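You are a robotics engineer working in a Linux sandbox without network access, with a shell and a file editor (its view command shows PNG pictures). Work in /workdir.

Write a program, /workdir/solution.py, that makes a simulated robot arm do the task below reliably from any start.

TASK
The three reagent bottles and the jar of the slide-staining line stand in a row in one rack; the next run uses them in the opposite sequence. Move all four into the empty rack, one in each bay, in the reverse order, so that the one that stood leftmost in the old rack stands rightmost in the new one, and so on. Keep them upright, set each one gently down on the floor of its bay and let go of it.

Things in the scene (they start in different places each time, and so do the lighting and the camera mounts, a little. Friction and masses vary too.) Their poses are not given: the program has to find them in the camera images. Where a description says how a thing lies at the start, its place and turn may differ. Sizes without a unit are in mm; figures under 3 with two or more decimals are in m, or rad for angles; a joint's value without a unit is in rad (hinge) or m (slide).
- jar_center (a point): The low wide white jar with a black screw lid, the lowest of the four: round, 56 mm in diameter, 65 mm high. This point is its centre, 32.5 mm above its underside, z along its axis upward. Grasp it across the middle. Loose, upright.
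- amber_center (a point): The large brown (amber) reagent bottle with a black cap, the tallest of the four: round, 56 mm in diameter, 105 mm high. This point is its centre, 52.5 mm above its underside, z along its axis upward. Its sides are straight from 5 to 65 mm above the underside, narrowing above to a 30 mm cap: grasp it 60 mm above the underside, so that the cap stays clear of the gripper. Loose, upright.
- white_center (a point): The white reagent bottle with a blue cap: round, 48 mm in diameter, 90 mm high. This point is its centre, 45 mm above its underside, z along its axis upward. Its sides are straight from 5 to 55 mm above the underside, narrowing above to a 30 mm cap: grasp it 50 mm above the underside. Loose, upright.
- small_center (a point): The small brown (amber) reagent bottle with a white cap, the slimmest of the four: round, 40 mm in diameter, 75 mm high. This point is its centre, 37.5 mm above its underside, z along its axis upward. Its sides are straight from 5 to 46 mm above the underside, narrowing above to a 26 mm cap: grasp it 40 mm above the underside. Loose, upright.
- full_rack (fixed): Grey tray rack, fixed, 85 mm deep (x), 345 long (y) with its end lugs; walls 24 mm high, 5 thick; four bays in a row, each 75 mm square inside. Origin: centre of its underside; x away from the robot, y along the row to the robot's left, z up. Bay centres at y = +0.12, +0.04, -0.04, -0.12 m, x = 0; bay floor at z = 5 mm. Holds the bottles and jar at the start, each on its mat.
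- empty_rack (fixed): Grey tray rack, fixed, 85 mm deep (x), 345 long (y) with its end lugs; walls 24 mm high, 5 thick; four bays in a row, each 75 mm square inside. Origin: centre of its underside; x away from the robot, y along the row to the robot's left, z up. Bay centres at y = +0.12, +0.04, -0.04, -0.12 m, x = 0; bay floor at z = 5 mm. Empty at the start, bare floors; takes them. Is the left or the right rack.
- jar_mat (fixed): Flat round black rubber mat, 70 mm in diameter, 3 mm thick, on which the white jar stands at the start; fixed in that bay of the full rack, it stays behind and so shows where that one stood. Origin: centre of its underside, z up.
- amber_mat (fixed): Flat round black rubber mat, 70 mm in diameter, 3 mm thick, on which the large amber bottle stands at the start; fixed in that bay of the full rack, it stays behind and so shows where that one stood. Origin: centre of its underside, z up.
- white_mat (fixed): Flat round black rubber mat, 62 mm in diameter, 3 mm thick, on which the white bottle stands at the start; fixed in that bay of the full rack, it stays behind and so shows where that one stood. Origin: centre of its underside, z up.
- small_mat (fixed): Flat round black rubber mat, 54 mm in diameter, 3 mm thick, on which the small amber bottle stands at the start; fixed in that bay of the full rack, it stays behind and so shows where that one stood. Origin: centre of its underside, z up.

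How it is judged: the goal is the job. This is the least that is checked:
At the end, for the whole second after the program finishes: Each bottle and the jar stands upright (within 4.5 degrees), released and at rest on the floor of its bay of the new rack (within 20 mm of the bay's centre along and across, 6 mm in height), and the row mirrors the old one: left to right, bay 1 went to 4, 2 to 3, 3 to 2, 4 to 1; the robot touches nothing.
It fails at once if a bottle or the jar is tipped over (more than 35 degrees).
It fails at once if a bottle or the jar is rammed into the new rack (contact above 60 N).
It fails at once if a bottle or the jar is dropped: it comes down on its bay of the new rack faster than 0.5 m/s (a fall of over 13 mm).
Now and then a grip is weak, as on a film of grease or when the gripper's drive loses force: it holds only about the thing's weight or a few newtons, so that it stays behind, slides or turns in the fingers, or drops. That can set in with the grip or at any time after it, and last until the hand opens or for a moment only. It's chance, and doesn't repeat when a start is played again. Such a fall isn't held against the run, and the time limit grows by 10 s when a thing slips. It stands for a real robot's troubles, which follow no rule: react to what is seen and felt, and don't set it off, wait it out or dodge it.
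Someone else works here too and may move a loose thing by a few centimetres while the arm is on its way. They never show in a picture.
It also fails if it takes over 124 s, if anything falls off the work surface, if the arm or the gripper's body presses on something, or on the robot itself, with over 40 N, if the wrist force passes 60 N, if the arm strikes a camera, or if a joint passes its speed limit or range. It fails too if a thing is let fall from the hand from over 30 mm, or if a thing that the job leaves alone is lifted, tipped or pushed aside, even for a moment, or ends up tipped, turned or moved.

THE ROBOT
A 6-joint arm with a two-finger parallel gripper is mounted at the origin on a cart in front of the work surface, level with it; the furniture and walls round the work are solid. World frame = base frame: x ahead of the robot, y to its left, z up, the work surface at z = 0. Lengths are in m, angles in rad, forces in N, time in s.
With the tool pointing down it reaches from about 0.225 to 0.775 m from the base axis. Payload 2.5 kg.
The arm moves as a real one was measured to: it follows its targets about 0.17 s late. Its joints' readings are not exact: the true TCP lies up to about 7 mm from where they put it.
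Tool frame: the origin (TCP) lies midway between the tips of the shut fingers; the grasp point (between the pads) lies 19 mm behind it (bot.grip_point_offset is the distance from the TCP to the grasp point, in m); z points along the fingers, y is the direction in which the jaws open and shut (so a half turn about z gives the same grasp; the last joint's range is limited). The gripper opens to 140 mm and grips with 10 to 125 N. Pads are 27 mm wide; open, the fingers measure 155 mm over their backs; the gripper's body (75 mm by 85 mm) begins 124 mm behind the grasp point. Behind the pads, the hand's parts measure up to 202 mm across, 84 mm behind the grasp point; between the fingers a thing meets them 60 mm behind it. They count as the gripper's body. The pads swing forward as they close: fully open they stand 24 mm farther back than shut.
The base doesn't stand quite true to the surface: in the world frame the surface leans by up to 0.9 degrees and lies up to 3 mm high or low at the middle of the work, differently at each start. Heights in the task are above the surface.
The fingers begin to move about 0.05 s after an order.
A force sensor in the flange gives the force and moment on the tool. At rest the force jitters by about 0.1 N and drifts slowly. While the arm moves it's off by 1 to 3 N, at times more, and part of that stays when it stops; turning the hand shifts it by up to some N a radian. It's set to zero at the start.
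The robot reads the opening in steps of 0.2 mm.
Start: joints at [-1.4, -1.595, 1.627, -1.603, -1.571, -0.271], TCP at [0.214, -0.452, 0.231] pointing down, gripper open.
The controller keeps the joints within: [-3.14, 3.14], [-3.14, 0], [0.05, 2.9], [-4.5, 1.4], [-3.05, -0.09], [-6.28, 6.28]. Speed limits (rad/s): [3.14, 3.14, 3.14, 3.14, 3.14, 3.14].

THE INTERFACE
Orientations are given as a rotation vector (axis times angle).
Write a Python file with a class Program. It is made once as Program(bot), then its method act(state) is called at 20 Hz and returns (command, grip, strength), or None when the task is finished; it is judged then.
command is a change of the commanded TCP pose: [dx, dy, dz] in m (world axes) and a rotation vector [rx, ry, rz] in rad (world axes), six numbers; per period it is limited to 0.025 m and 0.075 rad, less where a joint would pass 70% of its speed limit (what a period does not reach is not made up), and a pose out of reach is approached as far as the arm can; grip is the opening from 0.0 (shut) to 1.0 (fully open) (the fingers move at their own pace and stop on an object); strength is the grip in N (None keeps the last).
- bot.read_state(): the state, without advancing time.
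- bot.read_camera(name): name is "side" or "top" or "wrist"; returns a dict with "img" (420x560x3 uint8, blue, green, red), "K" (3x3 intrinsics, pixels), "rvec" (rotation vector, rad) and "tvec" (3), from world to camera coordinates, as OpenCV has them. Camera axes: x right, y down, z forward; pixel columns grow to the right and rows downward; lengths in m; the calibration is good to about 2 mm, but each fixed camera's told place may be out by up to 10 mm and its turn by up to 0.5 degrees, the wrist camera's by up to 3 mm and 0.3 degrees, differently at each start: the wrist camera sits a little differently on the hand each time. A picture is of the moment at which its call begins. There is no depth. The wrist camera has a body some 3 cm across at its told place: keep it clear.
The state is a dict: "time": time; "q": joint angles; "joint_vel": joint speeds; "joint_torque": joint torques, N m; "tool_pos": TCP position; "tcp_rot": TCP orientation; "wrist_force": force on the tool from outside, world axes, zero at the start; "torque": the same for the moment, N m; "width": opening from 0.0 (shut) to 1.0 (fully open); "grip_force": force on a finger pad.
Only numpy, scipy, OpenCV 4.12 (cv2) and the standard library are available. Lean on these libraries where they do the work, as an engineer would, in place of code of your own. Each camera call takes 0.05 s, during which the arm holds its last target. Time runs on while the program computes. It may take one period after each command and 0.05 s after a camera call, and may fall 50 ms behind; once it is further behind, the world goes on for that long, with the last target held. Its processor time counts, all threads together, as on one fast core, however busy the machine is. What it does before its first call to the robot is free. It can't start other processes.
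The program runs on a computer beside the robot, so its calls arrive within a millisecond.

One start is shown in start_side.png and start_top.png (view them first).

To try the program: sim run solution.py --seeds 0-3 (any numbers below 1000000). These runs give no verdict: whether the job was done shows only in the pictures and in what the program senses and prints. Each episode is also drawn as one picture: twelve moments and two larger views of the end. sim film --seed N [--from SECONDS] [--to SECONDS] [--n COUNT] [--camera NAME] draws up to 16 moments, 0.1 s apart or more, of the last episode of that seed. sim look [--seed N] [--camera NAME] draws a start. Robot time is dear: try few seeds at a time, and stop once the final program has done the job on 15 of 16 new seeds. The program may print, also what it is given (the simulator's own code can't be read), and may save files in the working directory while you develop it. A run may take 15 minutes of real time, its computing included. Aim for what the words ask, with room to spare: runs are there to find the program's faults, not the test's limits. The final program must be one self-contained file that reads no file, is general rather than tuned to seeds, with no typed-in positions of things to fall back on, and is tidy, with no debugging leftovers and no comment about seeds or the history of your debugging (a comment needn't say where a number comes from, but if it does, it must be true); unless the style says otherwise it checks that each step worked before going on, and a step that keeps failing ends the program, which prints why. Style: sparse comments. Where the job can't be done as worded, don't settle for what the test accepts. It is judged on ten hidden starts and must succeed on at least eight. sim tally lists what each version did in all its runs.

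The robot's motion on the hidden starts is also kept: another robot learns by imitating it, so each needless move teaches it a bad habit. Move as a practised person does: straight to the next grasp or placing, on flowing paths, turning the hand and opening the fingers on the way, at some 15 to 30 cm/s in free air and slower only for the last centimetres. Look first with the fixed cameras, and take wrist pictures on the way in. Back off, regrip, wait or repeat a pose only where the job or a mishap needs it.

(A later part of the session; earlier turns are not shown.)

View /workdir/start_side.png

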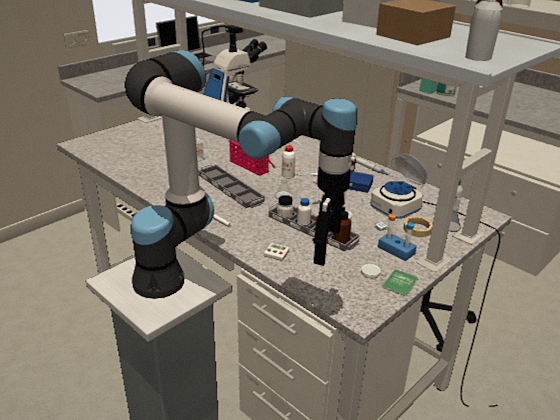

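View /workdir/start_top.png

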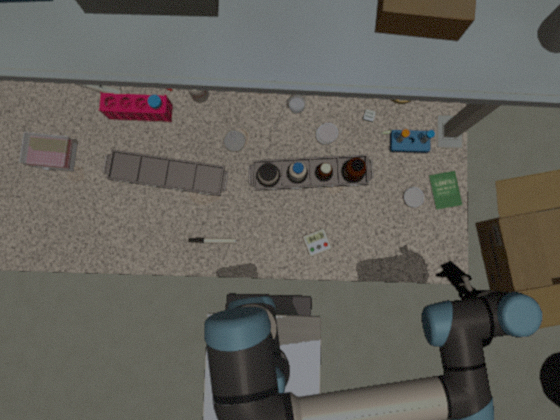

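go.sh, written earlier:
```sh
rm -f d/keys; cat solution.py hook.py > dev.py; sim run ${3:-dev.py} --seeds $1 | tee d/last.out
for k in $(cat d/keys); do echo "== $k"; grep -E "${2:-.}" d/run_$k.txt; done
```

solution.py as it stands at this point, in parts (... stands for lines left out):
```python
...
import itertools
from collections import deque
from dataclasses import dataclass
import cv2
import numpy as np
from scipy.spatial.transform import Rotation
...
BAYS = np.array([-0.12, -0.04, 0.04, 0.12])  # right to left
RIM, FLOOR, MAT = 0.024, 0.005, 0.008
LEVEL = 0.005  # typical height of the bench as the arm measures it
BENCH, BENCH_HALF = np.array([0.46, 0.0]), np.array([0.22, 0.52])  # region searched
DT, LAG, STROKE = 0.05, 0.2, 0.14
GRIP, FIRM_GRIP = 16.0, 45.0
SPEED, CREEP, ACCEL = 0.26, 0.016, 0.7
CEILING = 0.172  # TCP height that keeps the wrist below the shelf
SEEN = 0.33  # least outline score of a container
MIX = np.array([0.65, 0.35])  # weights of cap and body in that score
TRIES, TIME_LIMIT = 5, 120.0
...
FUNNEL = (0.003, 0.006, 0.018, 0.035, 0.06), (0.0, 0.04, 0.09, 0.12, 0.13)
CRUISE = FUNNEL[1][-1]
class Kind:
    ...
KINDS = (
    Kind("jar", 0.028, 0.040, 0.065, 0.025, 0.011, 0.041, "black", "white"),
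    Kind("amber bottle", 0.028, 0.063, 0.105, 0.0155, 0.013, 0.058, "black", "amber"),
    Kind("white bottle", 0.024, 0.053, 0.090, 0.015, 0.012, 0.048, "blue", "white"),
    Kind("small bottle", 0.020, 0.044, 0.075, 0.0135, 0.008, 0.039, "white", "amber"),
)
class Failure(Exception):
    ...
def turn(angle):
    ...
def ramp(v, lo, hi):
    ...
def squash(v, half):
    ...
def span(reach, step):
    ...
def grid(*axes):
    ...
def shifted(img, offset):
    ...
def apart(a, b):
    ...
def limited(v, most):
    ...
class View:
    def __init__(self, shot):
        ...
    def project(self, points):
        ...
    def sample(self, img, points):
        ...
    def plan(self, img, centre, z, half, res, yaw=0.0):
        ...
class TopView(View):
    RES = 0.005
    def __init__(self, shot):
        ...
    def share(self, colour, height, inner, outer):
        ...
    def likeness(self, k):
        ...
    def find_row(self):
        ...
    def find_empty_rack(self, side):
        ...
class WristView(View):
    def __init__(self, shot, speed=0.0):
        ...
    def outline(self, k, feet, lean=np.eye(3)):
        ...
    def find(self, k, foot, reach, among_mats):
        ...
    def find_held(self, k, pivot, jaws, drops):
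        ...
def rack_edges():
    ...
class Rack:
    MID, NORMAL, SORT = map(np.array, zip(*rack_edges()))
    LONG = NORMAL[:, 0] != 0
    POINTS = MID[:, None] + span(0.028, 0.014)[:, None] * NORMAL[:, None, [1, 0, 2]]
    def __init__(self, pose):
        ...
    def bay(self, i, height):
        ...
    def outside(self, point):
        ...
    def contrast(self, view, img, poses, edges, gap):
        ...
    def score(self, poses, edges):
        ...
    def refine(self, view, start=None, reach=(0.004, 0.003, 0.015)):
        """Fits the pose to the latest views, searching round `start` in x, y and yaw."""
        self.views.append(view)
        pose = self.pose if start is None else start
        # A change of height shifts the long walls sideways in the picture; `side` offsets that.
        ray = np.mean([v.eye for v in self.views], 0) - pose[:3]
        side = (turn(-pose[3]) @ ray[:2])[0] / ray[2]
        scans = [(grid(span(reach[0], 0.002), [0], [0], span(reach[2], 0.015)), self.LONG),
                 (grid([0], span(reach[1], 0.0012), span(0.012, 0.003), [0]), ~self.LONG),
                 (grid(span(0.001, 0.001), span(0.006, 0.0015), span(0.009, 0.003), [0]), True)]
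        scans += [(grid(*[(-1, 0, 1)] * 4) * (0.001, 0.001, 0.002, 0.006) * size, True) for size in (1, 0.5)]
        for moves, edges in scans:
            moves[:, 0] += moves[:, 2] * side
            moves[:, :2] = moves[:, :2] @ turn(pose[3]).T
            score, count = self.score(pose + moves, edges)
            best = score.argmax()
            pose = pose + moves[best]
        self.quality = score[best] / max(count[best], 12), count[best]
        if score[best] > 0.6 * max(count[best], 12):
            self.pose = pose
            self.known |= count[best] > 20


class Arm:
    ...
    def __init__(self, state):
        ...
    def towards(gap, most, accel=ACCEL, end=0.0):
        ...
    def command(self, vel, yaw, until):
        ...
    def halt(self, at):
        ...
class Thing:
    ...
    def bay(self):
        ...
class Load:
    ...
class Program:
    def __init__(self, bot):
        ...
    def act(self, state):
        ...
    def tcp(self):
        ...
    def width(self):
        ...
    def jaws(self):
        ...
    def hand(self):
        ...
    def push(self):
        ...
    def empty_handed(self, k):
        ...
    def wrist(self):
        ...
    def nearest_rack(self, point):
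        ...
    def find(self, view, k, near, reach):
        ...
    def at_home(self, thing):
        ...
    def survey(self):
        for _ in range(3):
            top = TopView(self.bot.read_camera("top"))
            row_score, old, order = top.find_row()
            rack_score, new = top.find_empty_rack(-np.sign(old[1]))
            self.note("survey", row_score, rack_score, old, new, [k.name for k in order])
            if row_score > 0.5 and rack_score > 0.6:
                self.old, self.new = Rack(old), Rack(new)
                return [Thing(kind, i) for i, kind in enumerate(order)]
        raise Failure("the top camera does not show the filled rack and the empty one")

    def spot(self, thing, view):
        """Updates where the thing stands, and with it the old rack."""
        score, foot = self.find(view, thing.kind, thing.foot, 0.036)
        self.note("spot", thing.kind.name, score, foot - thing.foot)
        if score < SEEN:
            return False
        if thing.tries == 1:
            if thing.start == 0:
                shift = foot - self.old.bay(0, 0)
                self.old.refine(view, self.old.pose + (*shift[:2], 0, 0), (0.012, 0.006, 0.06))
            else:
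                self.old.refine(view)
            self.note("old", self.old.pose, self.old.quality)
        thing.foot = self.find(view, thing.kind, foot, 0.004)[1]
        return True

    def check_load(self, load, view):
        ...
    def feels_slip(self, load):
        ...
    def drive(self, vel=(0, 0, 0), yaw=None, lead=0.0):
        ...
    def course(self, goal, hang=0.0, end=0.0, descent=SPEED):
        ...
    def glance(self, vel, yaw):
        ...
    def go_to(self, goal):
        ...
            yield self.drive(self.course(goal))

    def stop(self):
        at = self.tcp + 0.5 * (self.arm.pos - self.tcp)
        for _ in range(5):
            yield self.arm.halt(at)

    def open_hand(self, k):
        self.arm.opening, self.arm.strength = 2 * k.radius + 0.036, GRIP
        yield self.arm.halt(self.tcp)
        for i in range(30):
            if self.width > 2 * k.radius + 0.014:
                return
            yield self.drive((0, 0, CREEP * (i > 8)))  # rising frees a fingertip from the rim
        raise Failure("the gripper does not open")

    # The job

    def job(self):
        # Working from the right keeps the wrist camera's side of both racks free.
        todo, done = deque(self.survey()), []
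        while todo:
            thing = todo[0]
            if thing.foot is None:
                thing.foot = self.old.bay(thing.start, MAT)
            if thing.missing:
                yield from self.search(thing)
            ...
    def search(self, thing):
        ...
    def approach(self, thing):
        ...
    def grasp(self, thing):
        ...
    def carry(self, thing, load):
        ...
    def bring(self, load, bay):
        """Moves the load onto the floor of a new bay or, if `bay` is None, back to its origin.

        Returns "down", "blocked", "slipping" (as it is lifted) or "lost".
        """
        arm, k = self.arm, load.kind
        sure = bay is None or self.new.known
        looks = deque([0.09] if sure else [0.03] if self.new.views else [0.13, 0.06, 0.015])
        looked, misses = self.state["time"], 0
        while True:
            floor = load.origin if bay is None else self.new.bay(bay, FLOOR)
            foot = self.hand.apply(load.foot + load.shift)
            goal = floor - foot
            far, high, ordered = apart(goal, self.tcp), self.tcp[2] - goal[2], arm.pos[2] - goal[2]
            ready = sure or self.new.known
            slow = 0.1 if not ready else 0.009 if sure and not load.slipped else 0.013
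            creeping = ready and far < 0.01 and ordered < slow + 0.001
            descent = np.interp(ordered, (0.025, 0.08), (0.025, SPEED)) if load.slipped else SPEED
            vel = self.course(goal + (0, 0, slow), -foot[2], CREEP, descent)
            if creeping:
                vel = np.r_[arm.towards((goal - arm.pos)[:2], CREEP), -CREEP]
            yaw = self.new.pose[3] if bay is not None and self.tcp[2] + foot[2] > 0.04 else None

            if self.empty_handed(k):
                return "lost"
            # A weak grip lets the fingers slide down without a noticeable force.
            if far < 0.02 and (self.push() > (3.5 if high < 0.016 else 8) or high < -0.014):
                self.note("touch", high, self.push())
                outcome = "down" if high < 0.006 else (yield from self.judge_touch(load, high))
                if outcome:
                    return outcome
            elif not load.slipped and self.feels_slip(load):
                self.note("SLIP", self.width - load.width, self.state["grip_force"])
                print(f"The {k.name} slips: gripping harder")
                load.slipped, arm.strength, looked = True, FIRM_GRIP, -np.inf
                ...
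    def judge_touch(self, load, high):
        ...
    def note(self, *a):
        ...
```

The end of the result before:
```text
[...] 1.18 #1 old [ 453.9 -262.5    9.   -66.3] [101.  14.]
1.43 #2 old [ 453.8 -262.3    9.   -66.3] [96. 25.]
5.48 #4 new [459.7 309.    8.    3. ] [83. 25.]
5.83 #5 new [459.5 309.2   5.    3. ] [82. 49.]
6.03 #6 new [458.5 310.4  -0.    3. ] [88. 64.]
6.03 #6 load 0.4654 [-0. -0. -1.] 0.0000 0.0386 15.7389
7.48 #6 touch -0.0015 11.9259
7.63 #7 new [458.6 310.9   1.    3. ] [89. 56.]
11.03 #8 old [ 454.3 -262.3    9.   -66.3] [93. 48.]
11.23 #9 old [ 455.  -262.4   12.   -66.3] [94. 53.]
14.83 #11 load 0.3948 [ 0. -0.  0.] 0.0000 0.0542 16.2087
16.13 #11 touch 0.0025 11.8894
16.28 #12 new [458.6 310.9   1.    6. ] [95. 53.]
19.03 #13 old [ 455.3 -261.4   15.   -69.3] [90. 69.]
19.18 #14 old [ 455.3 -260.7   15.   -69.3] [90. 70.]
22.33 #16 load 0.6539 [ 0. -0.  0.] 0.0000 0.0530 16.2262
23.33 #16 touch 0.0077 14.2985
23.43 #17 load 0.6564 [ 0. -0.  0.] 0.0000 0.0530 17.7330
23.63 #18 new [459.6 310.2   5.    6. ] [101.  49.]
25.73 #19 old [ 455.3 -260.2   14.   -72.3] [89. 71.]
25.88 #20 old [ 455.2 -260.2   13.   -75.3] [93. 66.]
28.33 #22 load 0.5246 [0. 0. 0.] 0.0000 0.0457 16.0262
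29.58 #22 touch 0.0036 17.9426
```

```bash
cd /workdir; python3 - <<'E'
s=open('solution.py').read()
s=s.replace('''        looked, misses = self.state["time"], 0
''','''        looked, misses, calm = self.state["time"], 0, []
''')
s=s.replace("0.009 if sure and not load.slipped","0.011 if sure and not load.slipped")
s=s.replace('''            if self.empty_handed(k):
                return "lost"
            # A weak grip lets the fingers slide down without a noticeable force.
            if far < 0.02 and (self.push() > (3.5 if high < 0.016 else 8) or high < -0.014):
''','''            # With a weak grip the fingers slide on, and the floor shows as a small, lasting force.
            calm = calm + [self.forces[-1]] if load.slipped and creeping and high < slow else []
            eased = len(calm) > 6 and np.mean(calm[-3:]) > np.median(calm[:-3]) + 1.6
            past = high < (-0.007 if bay is None else -0.014)

            if self.empty_handed(k):
                return "lost"
            if far < 0.02 and (self.push() > (3.5 if high < 0.016 else 8) or eased or past):
''')
s=s.replace('''"down" if high < 0.006 else (yield''','''"down" if high < 0.006 or eased else (yield''')
a=s.index("    def open_hand");b=s.index("    # The job")
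s=s[:a]+'''    def open_hand(self, k):
        """Opens the fingers, lifting their tips over the rim first if they are inside a bay."""
        arm = self.arm
        rack = self.nearest_rack(self.tcp)
        arm.strength = GRIP
        for i in range(30):
            if self.width > 2 * k.radius + 0.014:
                return
            inside = rack.outside(self.tcp) < 0 and self.tcp[2] < rack.pose[2] + RIM - 0.005
            arm.opening = 2 * k.radius + (0.005 if inside else 0.036)
            rise = 0.04 if inside and i > 1 or i > 8 else 0.0
            yield self.drive((0, 0, rise)) if i else arm.halt(self.tcp)
        raise Failure("the gripper does not open")

'''+s[b:]
s=s.replace('''            if self.width > 2 * k.radius + 0.014:
                return
            inside''','''            if i and self.width > 2 * k.radius + 0.014:
                return
            inside''')
open('work.py','w').write(s)
E
cat > strip.py <<'E'
import re
s=open('work.py').read()
s=s[:s.index("\n    def note(")]
s=''.join(l for l in s.splitlines(True) if 'self.note(' not in l and 'self.quality' not in l)
open('solution.py','w').write(s)
E
python3 strip.py; python3 -m py_compile solution.py; awk 'length>110' solution.py; sed -n '1,60p;/^    def search/,$p' solution.py
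```

```text
"""Moves three reagent bottles and a jar into the empty rack, in reverse order.

The top camera gives the order and the rough places, wrist pictures taken on the way in
refine them, and the force sensor finds the floor of each bay.
"""
import itertools
from collections import deque
from dataclasses import dataclass

import cv2
import numpy as np
from scipy.spatial.transform import Rotation

cv2.setNumThreads(1)

BAYS = np.array([-0.12, -0.04, 0.04, 0.12])  # right to left
RIM, FLOOR, MAT = 0.024, 0.005, 0.008
LEVEL = 0.005  # typical height of the bench as the arm measures it
BENCH, BENCH_HALF = np.array([0.46, 0.0]), np.array([0.22, 0.52])  # region searched

DT, LAG, STROKE = 0.05, 0.2, 0.14
GRIP, FIRM_GRIP = 16.0, 45.0
SPEED, CREEP, ACCEL = 0.26, 0.016, 0.7
CEILING = 0.172  # TCP height that keeps the wrist below the shelf
SEEN = 0.33  # least outline score of a container
MIX = np.array([0.65, 0.35])  # weights of cap and body in that score
TRIES, TIME_LIMIT = 5, 120.0
# Least height of the hand's lowest point, or its load's, by distance from the goal.
FUNNEL = (0.003, 0.006, 0.018, 0.035, 0.06), (0.0, 0.04, 0.09, 0.12, 0.13)
CRUISE = FUNNEL[1][-1]


@dataclass(frozen=True)
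class Kind:
    name: str
    radius: float
    shoulder: float
    height: float
    cap_radius: float
    cap_depth: float
    grasp: float
    cap: str
    body: str


KINDS = (
    Kind("jar", 0.028, 0.040, 0.065, 0.025, 0.011, 0.041, "black", "white"),
    Kind("amber bottle", 0.028, 0.063, 0.105, 0.0155, 0.013, 0.058, "black", "amber"),
    Kind("white bottle", 0.024, 0.053, 0.090, 0.015, 0.012, 0.048, "blue", "white"),
    Kind("small bottle", 0.020, 0.044, 0.075, 0.0135, 0.008, 0.039, "white", "amber"),
)


class Failure(Exception):
    pass


def turn(angle):
    c, s = np.cos(angle), np.sin(angle)
    return np.array([[c, -s], [s, c]])
    def search(self, thing):
        """Looks for a thing round the place where it was last known to be."""
        k = thing.kind
        for shift in (None, 0.0, 0.09, -0.07):
            if shift is not None:
                yield from self.go_to(np.r_[thing.foot[:2] + (0, shift), self.new.pose[2] + CEILING])
            elif apart(self.tcp, thing.foot) > 0.03:
                continue
            view = self.wrist()
            tiles = [(0, 0, 0)] if shift is None else grid(span(0.06, 0.06), span(0.06, 0.06) + shift, [0])
            finds = [self.find(view, k, thing.foot + tile, 0.032) for tile in tiles]
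            foot = max(finds, key=lambda find: find[0])[1]
            score, foot = self.find(view, k, foot, 0.006)
            if score > SEEN + 0.1:
                thing.foot, thing.missing = foot, False
                return
        raise Failure(f"the {k.name} is not to be seen standing: it has tipped over or is gone")

    def approach(self, thing):
        """Brings the open fingers round the thing. Returns whether that worked."""
        arm, k = self.arm, thing.kind
        above = k.grasp - self.bot.grip_point_offset
        seen, checked, misses = False, False, 0
        while True:
            goal = thing.foot + (0, 0, above)
            far, high = apart(goal, self.tcp), self.tcp[2] - goal[2]
            if seen and far + abs(high) < 0.005:
                return True
            if self.tcp[2] > 0.12:
                arm.opening = 2 * k.radius + 0.036
            wait = (0, 0, min(k.height + 0.01 - above, max(high, 0)) * (not seen))
            vel, yaw = self.course(goal + wait), self.nearest_rack(goal).pose[3]
            if far < 0.055 and not seen:
                seen = self.spot(thing, (yield from self.glance(vel, yaw)))
                checked, misses = high < 0.06, misses + (not seen)
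                if misses > TRIES:
                    thing.missing = True
                    return False
            elif seen and not checked and far + high < 0.1:
                checked = True
                self.spot(thing, (yield from self.glance(vel, yaw)))
            elif far < 0.02 and self.push() > 12:
                print(f"The fingers touched something on the way to the {k.name}")
                yield arm.halt(self.tcp + (0, 0, 0.01))
                yield from self.go_to(np.r_[arm.pos[:2], CRUISE])
                thing.missing = True
                return False
            else:
                yield self.drive(vel, yaw)

    def grasp(self, thing):
        """Closes the fingers. Returns the load, or lets go again if the grip is not sound."""
        k = thing.kind
        # Closing no further than this, fingers that slide off the body don't snag the cap.
        self.arm.opening = 2 * k.radius - 0.012
        for _ in range(10):
            yield self.drive()
            if self.state["grip_force"] > 0.85 * GRIP:
                break
        score, foot = self.find(self.wrist(), k, thing.foot, 0.012)
        firm = self.state["grip_force"] > 0.85 * GRIP and -0.007 < self.width - 2 * k.radius < 0.003
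        if firm and score > SEEN and apart(foot, self.tcp) < 0.009:
            return Load(k, foot, self.width, self.hand.inv().apply(foot - self.tcp))
        print(f"The grip on the {k.name} is not sound")
        yield from self.open_hand(k)
        return None

    def carry(self, thing, load):
        """Takes the load to its bay, or back down if it slips as it is lifted, and lets go."""
        bay = thing.bay
        for _ in range(4):
            outcome = yield from self.bring(load, bay)
            if outcome != "down":
                print(f"The {thing.kind.name} is {outcome}")
            if outcome == "slipping":
                bay = None
            elif outcome == "blocked":
                yield from self.go_to(self.tcp + (0, 0, 0.08))
                bay, self.new.known = thing.bay, False
            else:
                break
        else:
            raise Failure(f"something is in the way of the {thing.kind.name} in its bay")
        if outcome == "lost":
            thing.foot, thing.missing = self.tcp, True
            yield from self.stop()
            yield from self.open_hand(thing.kind)
            return
        yield from self.open_hand(thing.kind)
        view = self.wrist()
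        score, foot = self.find(view, thing.kind, self.tcp, 0.02)
        thing.foot, thing.missing = (foot, False) if score > SEEN else (self.tcp, True)
        if bay:  # the bays still to fill are in full view
            self.new.refine(view)

    def bring(self, load, bay):
        """Moves the load onto the floor of a new bay or, if `bay` is None, back to its origin.

        Returns "down", "blocked", "slipping" (as it is lifted) or "lost".
        """
        arm, k = self.arm, load.kind
        sure = bay is None or self.new.known
        looks = deque([0.09] if sure else [0.03] if self.new.views else [0.13, 0.06, 0.015])
        looked, misses, calm = self.state["time"], 0, []
        while True:
            floor = load.origin if bay is None else self.new.bay(bay, FLOOR)
            foot = self.hand.apply(load.foot + load.shift)
            goal = floor - foot
            far, high, ordered = apart(goal, self.tcp), self.tcp[2] - goal[2], arm.pos[2] - goal[2]
            ready = sure or self.new.known
            slow = 0.1 if not ready else 0.011 if sure and not load.slipped else 0.013
            creeping = ready and far < 0.01 and ordered < slow + 0.001
            descent = np.interp(ordered, (0.025, 0.08), (0.025, SPEED)) if load.slipped else SPEED
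            vel = self.course(goal + (0, 0, slow), -foot[2], CREEP, descent)
            if creeping:
                vel = np.r_[arm.towards((goal - arm.pos)[:2], CREEP), -CREEP]
            yaw = self.new.pose[3] if bay is not None and self.tcp[2] + foot[2] > 0.04 else None

            # With a weak grip the fingers slide on, and the floor shows as a small, lasting force.
            calm = calm + [self.forces[-1]] if load.slipped and creeping and high < slow else []
            eased = len(calm) > 6 and np.mean(calm[-3:]) > np.median(calm[:-3]) + 1.6
            past = high < (-0.007 if bay is None else -0.014)

            if self.empty_handed(k):
                return "lost"
            if far < 0.02 and (self.push() > (3.5 if high < 0.016 else 8) or eased or past):
                outcome = "down" if high < 0.006 or eased else (yield from self.judge_touch(load, high))
                if outcome:
                    return outcome
            elif not load.slipped and self.feels_slip(load):
                print(f"The {k.name} slips: gripping harder")
                load.slipped, arm.strength, looked = True, FIRM_GRIP, -np.inf
                lifting = apart(arm.pos, load.origin) < 0.02 < far
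                if lifting or far < 0.03:
                    yield from self.stop()
                    self.check_load(load, self.wrist())
                    looked = self.state["time"]
                    if lifting and (np.any(load.shift) or self.state["grip_force"] < 0.8 * FIRM_GRIP):
                        return "slipping"
            elif looks and far < looks[0] and high > 0.05:
                looks.popleft()
                view = yield from self.glance(vel, yaw)
                if not sure:
                    self.new.refine(view, self.new.guess, (0.05, 0.035, 0.06))
                if not looks:
                    self.check_load(load, view)
                    if not (sure or self.new.known):
                        looks.append(0.01)
                        misses += 1
                if misses > TRIES:
                    raise Failure("the wrist camera does not show the empty rack")
            elif load.slipped and not creeping and self.state["time"] > looked + 0.3:
                self.check_load(load, (yield from self.glance(vel, yaw)))
                looked = self.state["time"]
            else:
                yield self.drive(vel, yaw)

    def judge_touch(self, load, high):
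        """Tells whether an early touch is the floor, a wall (which tilts the load) or nothing."""
        free = self.forces[-1] - self.push()
        yield self.arm.halt(self.tcp)
        yield self.drive()
        tilt, sunk, load.knocked = load.tilt, load.shift[2], True
        self.check_load(load, self.wrist())
        if load.tilt > tilt + 0.1:
            return "blocked"
        if self.forces[-1] < free + 2.5:
            return None
        high += load.shift[2] - sunk
        return "down" if high < (0.025 if load.slipped or tilt else 0.012) else "blocked"
```

```bash
cd /workdir; cat > mont.py <<'E'
import sys,glob,subprocess,cv2,numpy as np,os
T=[]
for s in range(int(sys.argv[1]),int(sys.argv[2])+1):
    f=max(glob.glob(f'pics/film_*_{s}.png'),key=os.path.getmtime);e=cv2.imread(f)[675:]
    p=subprocess.run(['sim','look','--seed',str(s),'--camera','top'],capture_output=True,text=True).stdout.split()[-1]
    a=cv2.resize(cv2.imread(p)[120:280,70:460],None,fx=1.4,fy=1.4);b=cv2.resize(e[128:300,675:1093],a.shape[1::-1])
    cv2.putText(a,str(s),(5,25),0,.9,(0,0,255),2)
    T.append(np.hstack([np.vstack([a,b]),cv2.resize(e[60:440,220:420],(236,448))]))
while len(T)%2: T.append(T[0]*0)
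cv2.imwrite('d/m.png',np.vstack([np.hstack(T[i:i+2]) for i in range(0,len(T),2)]))
E
sim run solution.py --seeds 200-207 | grep -v drawn; python3 mont.py 200 207
```

View /workdir/d/m.png

```text
seed 200: ran (28.98 s, 0.08 s of it while the program computed)
  peaks (forces smoothed over 0.04 s; joint_speed as a share of its limit): {'wrist_N': 19.23, 'joint_speed': 0.38}
  printed:
    The small bottle stands in bay 4 from the right
    The amber bottle stands in bay 3 from the right
    The jar stands in bay 2 from the right
    The white bottle stands in bay 1 from the right
seed 201: ran (30.87 s, 0.07 s of it while the program computed)
  peaks (forces smoothed over 0.04 s; joint_speed as a share of its limit): {'wrist_N': 27.08, 'joint_speed': 0.37}
  printed:
    The small bottle slips: gripping harder
    The small bottle is slipping
    The small bottle stands in bay 4 from the right
    The amber bottle stands in bay 3 from the right
    The white bottle stands in bay 2 from the right
    The jar stands in bay 1 from the right
seed 202: ran (33.93 s, 0.07 s of it while the program computed)
  peaks (forces smoothed over 0.04 s; joint_speed as a share of its limit): {'wrist_N': 22.6, 'joint_speed': 0.31}
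  printed:
    The jar slips: gripping harder
    The jar is slipping
    The jar stands in bay 4 from the right
    The small bottle stands in bay 3 from the right
    The amber bottle slips: gripping harder
    The amber bottle is slipping
    The amber bottle stands in bay 2 from the right
    The white bottle stands in bay 1 from the right
seed 203: ran (29.77 s, 0.07 s of it while the program computed)
  peaks (forces smoothed over 0.04 s; joint_speed as a share of its limit): {'wrist_N': 14.38, 'joint_speed': 0.38}
  printed:
    The amber bottle stands in bay 4 from the right
    The white bottle stands in bay 3 from the right
    The small bottle stands in bay 2 from the right
    The jar stands in bay 1 from the right
seed 204: ran (31.17 s, 0.07 s of it while the program computed)
  peaks (forces smoothed over 0.04 s; joint_speed as a share of its limit): {'wrist_N': 22.01, 'joint_speed': 0.37}
  printed:
    The white bottle stands in bay 4 from the right
    The jar stands in bay 3 from the right
    The small bottle stands in bay 2 from the right
    The amber bottle stands in bay 1 from the right
seed 205: ran (33.02 s, 0.07 s of it while the program computed)
  peaks (forces smoothed over 0.04 s; joint_speed as a share of its limit): {'wrist_N': 20.26, 'joint_speed': 0.38}
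  printed:
    The small bottle stands in bay 4 from the right
    The jar stands in bay 3 from the right
    The white bottle slips: gripping harder
    The white bottle stands in bay 2 from the right
    The amber bottle stands in bay 1 from the right
seed 206: ran (32.17 s, 0.07 s of it while the program computed)
  peaks (forces smoothed over 0.04 s; joint_speed as a share of its limit): {'wrist_N': 22.39, 'joint_speed': 0.38}
  printed:
    The small bottle stands in bay 4 from the right
    The jar slips: gripping harder
    The jar is slipping
    The jar stands in bay 3 from the right
    The white bottle stands in bay 2 from the right
    The amber bottle stands in bay 1 from the right
seed 207: ran (36.28 s, 0.08 s of it while the program computed)
  peaks (forces smoothed over 0.04 s; joint_speed as a share of its limit): {'wrist_N': 24.59, 'joint_speed': 0.35}
  printed:
    The jar stands in bay 4 from the right
    The small bottle stands in bay 3 from the right
    The white bottle stands in bay 2 from the right
    The amber bottle stands in bay 1 from the right
8 run
```

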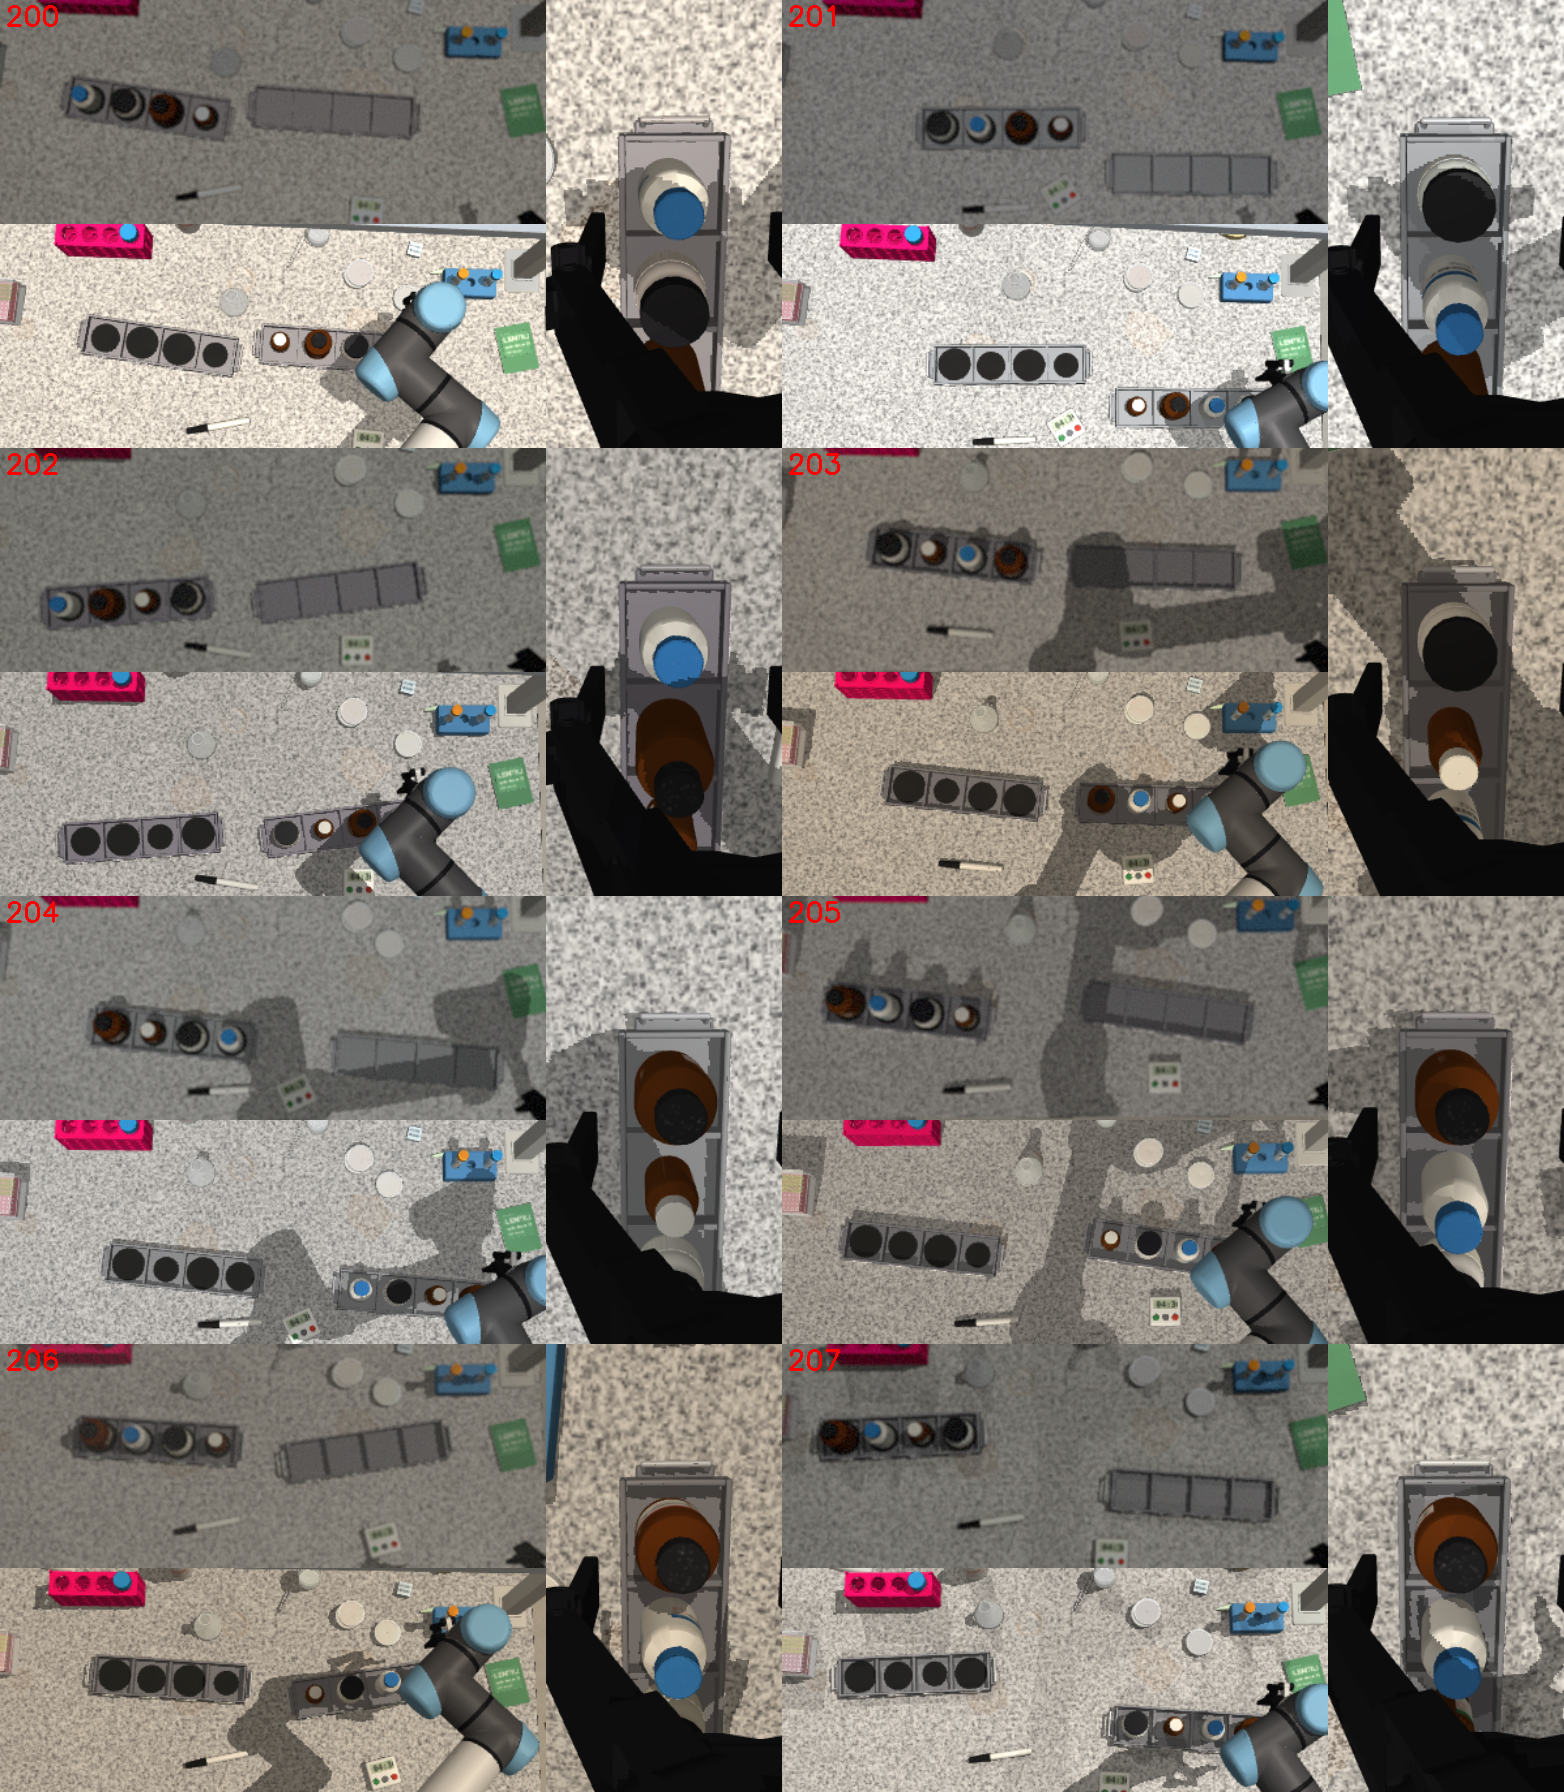

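```bash
cd /workdir; sim run solution.py --seeds 208-215 | grep -v drawn; python3 mont.py 208 215
```

View /workdir/d/m.png

```text
seed 208: ran (32.8 s, 0.1 s of it while the program computed)
  peaks (forces smoothed over 0.04 s; joint_speed as a share of its limit): {'wrist_N': 25.1, 'joint_speed': 0.33}
  printed:
    The white bottle stands in bay 4 from the right
    The amber bottle stands in bay 3 from the right
    The jar slips: gripping harder
    The jar is slipping
    The jar stands in bay 2 from the right
    The small bottle stands in bay 1 from the right
seed 209: ran (29.13 s, 0.08 s of it while the program computed)
  peaks (forces smoothed over 0.04 s; joint_speed as a share of its limit): {'wrist_N': 21.02, 'joint_speed': 0.42}
  printed:
    The white bottle stands in bay 4 from the right
    The amber bottle stands in bay 3 from the right
    The jar stands in bay 2 from the right
    The small bottle stands in bay 1 from the right
seed 210: ran (29.27 s, 0.12 s of it while the program computed)
  peaks (forces smoothed over 0.04 s; joint_speed as a share of its limit): {'wrist_N': 22.77, 'joint_speed': 0.39}
  printed:
    The jar stands in bay 4 from the right
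    The small bottle stands in bay 3 from the right
    The amber bottle stands in bay 2 from the right
    The white bottle stands in bay 1 from the right
seed 211: ran (32.96 s, 0.11 s of it while the program computed)
  peaks (forces smoothed over 0.04 s; joint_speed as a share of its limit): {'wrist_N': 18.62, 'joint_speed': 0.34}
  printed:
    The white bottle stands in bay 4 from the right
    The small bottle stands in bay 3 from the right
    The amber bottle stands in bay 2 from the right
    The jar stands in bay 1 from the right
seed 212: ran (30.53 s, 0.08 s of it while the program computed)
  peaks (forces smoothed over 0.04 s; joint_speed as a share of its limit): {'wrist_N': 26.66, 'joint_speed': 0.37}
  printed:
    The small bottle stands in bay 4 from the right
    The amber bottle slips: gripping harder
    The amber bottle is slipping
    The amber bottle slips: gripping harder
    The amber bottle stands in bay 3 from the right
    The jar stands in bay 2 from the right
    The white bottle stands in bay 1 from the right
seed 213: ran (29.14 s, 0.09 s of it while the program computed)
  peaks (forces smoothed over 0.04 s; joint_speed as a share of its limit): {'wrist_N': 22.57, 'joint_speed': 0.4}
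  printed:
    The small bottle stands in bay 4 from the right
    The jar stands in bay 3 from the right
    The white bottle stands in bay 2 from the right
    The amber bottle stands in bay 1 from the right
seed 214: ran (31.31 s, 0.11 s of it while the program computed)
  peaks (forces smoothed over 0.04 s; joint_speed as a share of its limit): {'wrist_N': 18.31, 'joint_speed': 0.29}
  printed:
    The small bottle stands in bay 4 from the right
    The amber bottle stands in bay 3 from the right
    The jar stands in bay 2 from the right
    The white bottle stands in bay 1 from the right
seed 215: ran (29.88 s, 0.08 s of it while the program computed)
  peaks (forces smoothed over 0.04 s; joint_speed as a share of its limit): {'wrist_N': 22.22, 'joint_speed': 0.32}
  printed:
    The small bottle stands in bay 4 from the right
    The jar stands in bay 3 from the right
    The amber bottle stands in bay 2 from the right
    The white bottle stands in bay 1 from the right
8 run
```

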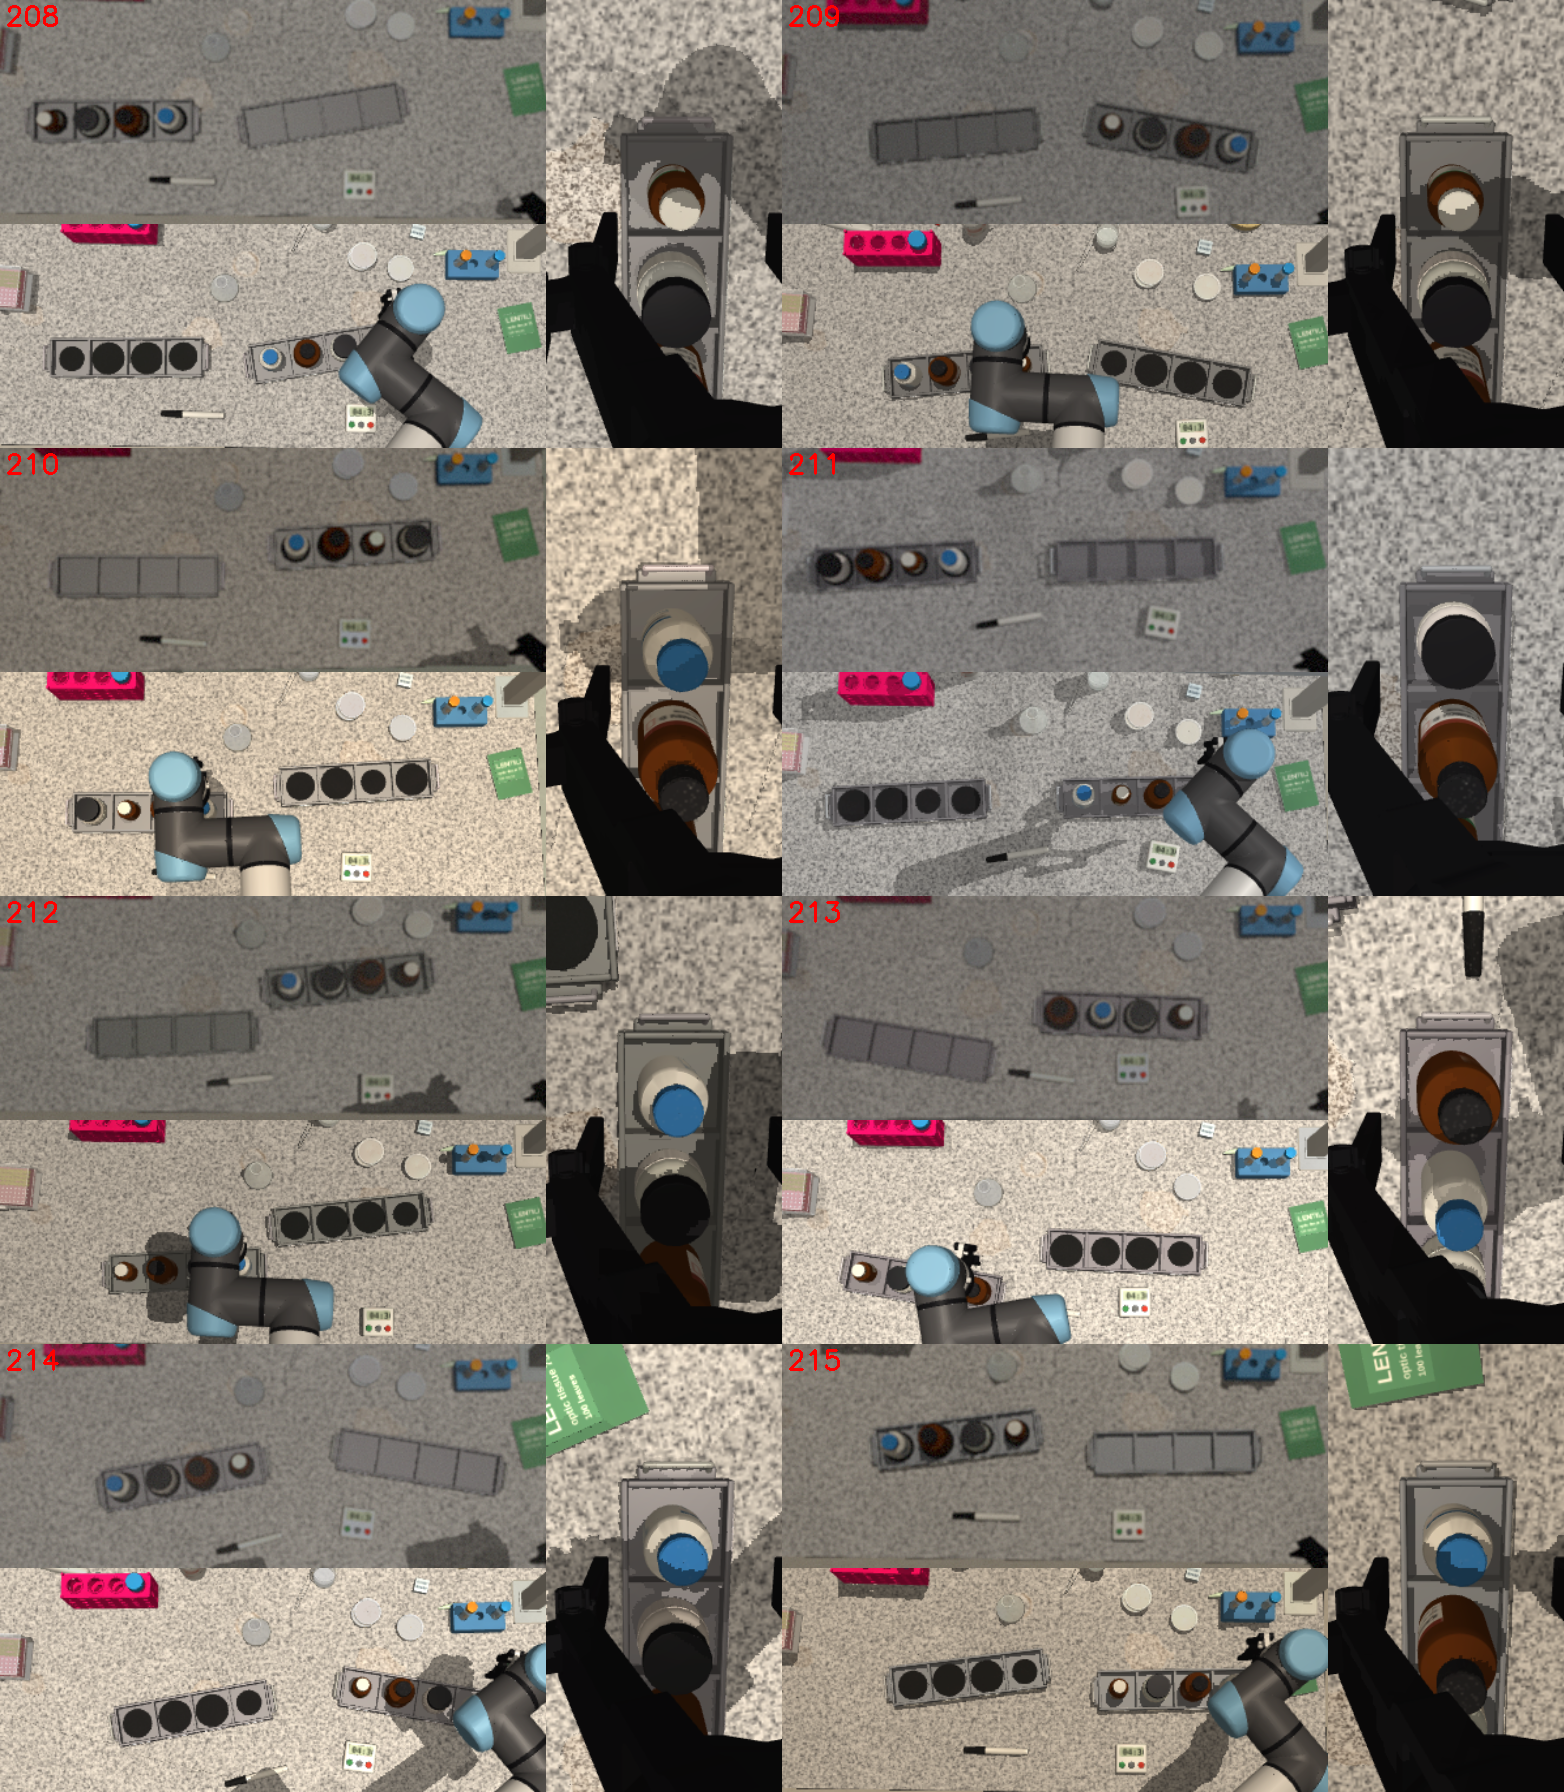

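```bash
cd /workdir; grep -nE 'note\(|pickle|open\(|seed|quality' solution.py; wc -l solution.py; sim tally | tail -8; mkdir -p devtools; mv probe*.py dev*.py t[0-9].py vis*.py hook.py inject.py show.py load.py clear.py mont.py strip.py work.py go.sh devtools/; ls
```

```text
734 solution.py
version 6, dev.py: 1 runs, on seeds 21; peak wrist force 17 N, highest fall 0 mm, largest shift of a thing to be left alone 0 mm
version 7, dev.py: 10 runs, on seeds 21,24,100-107; peak wrist force 52 N, highest fall 0 mm, largest shift of a thing to be left alone 0 mm
version 8, dev2.py: 1 runs, on seeds 108; peak wrist force 30 N, highest fall 27 mm, largest shift of a thing to be left alone 0 mm
version 9, dev2.py: 1 runs, on seeds 108; peak wrist force 25 N, highest fall 25 mm, largest shift of a thing to be left alone 0 mm
version 10, dev2.py: 1 runs, on seeds 100; peak wrist force 9 N, highest fall 56 mm, largest shift of a thing to be left alone 0 mm
version 11, dev2.py: 1 runs, on seeds 100; peak wrist force 43 N, highest fall 0 mm, largest shift of a thing to be left alone 0 mm
version 12, dev.py: 4 runs, on seeds 109-112; peak wrist force 29 N, highest fall 0 mm, largest shift of a thing to be left alone 0 mm
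version 13, solution.py as it stands: 16 runs, on seeds 200-215; peak wrist force 27 N, highest fall 0 mm, largest shift of a thing to be left alone 0 mm
__pycache__
d
devtools
pics
solution.py
start_side.png
start_top.png
```

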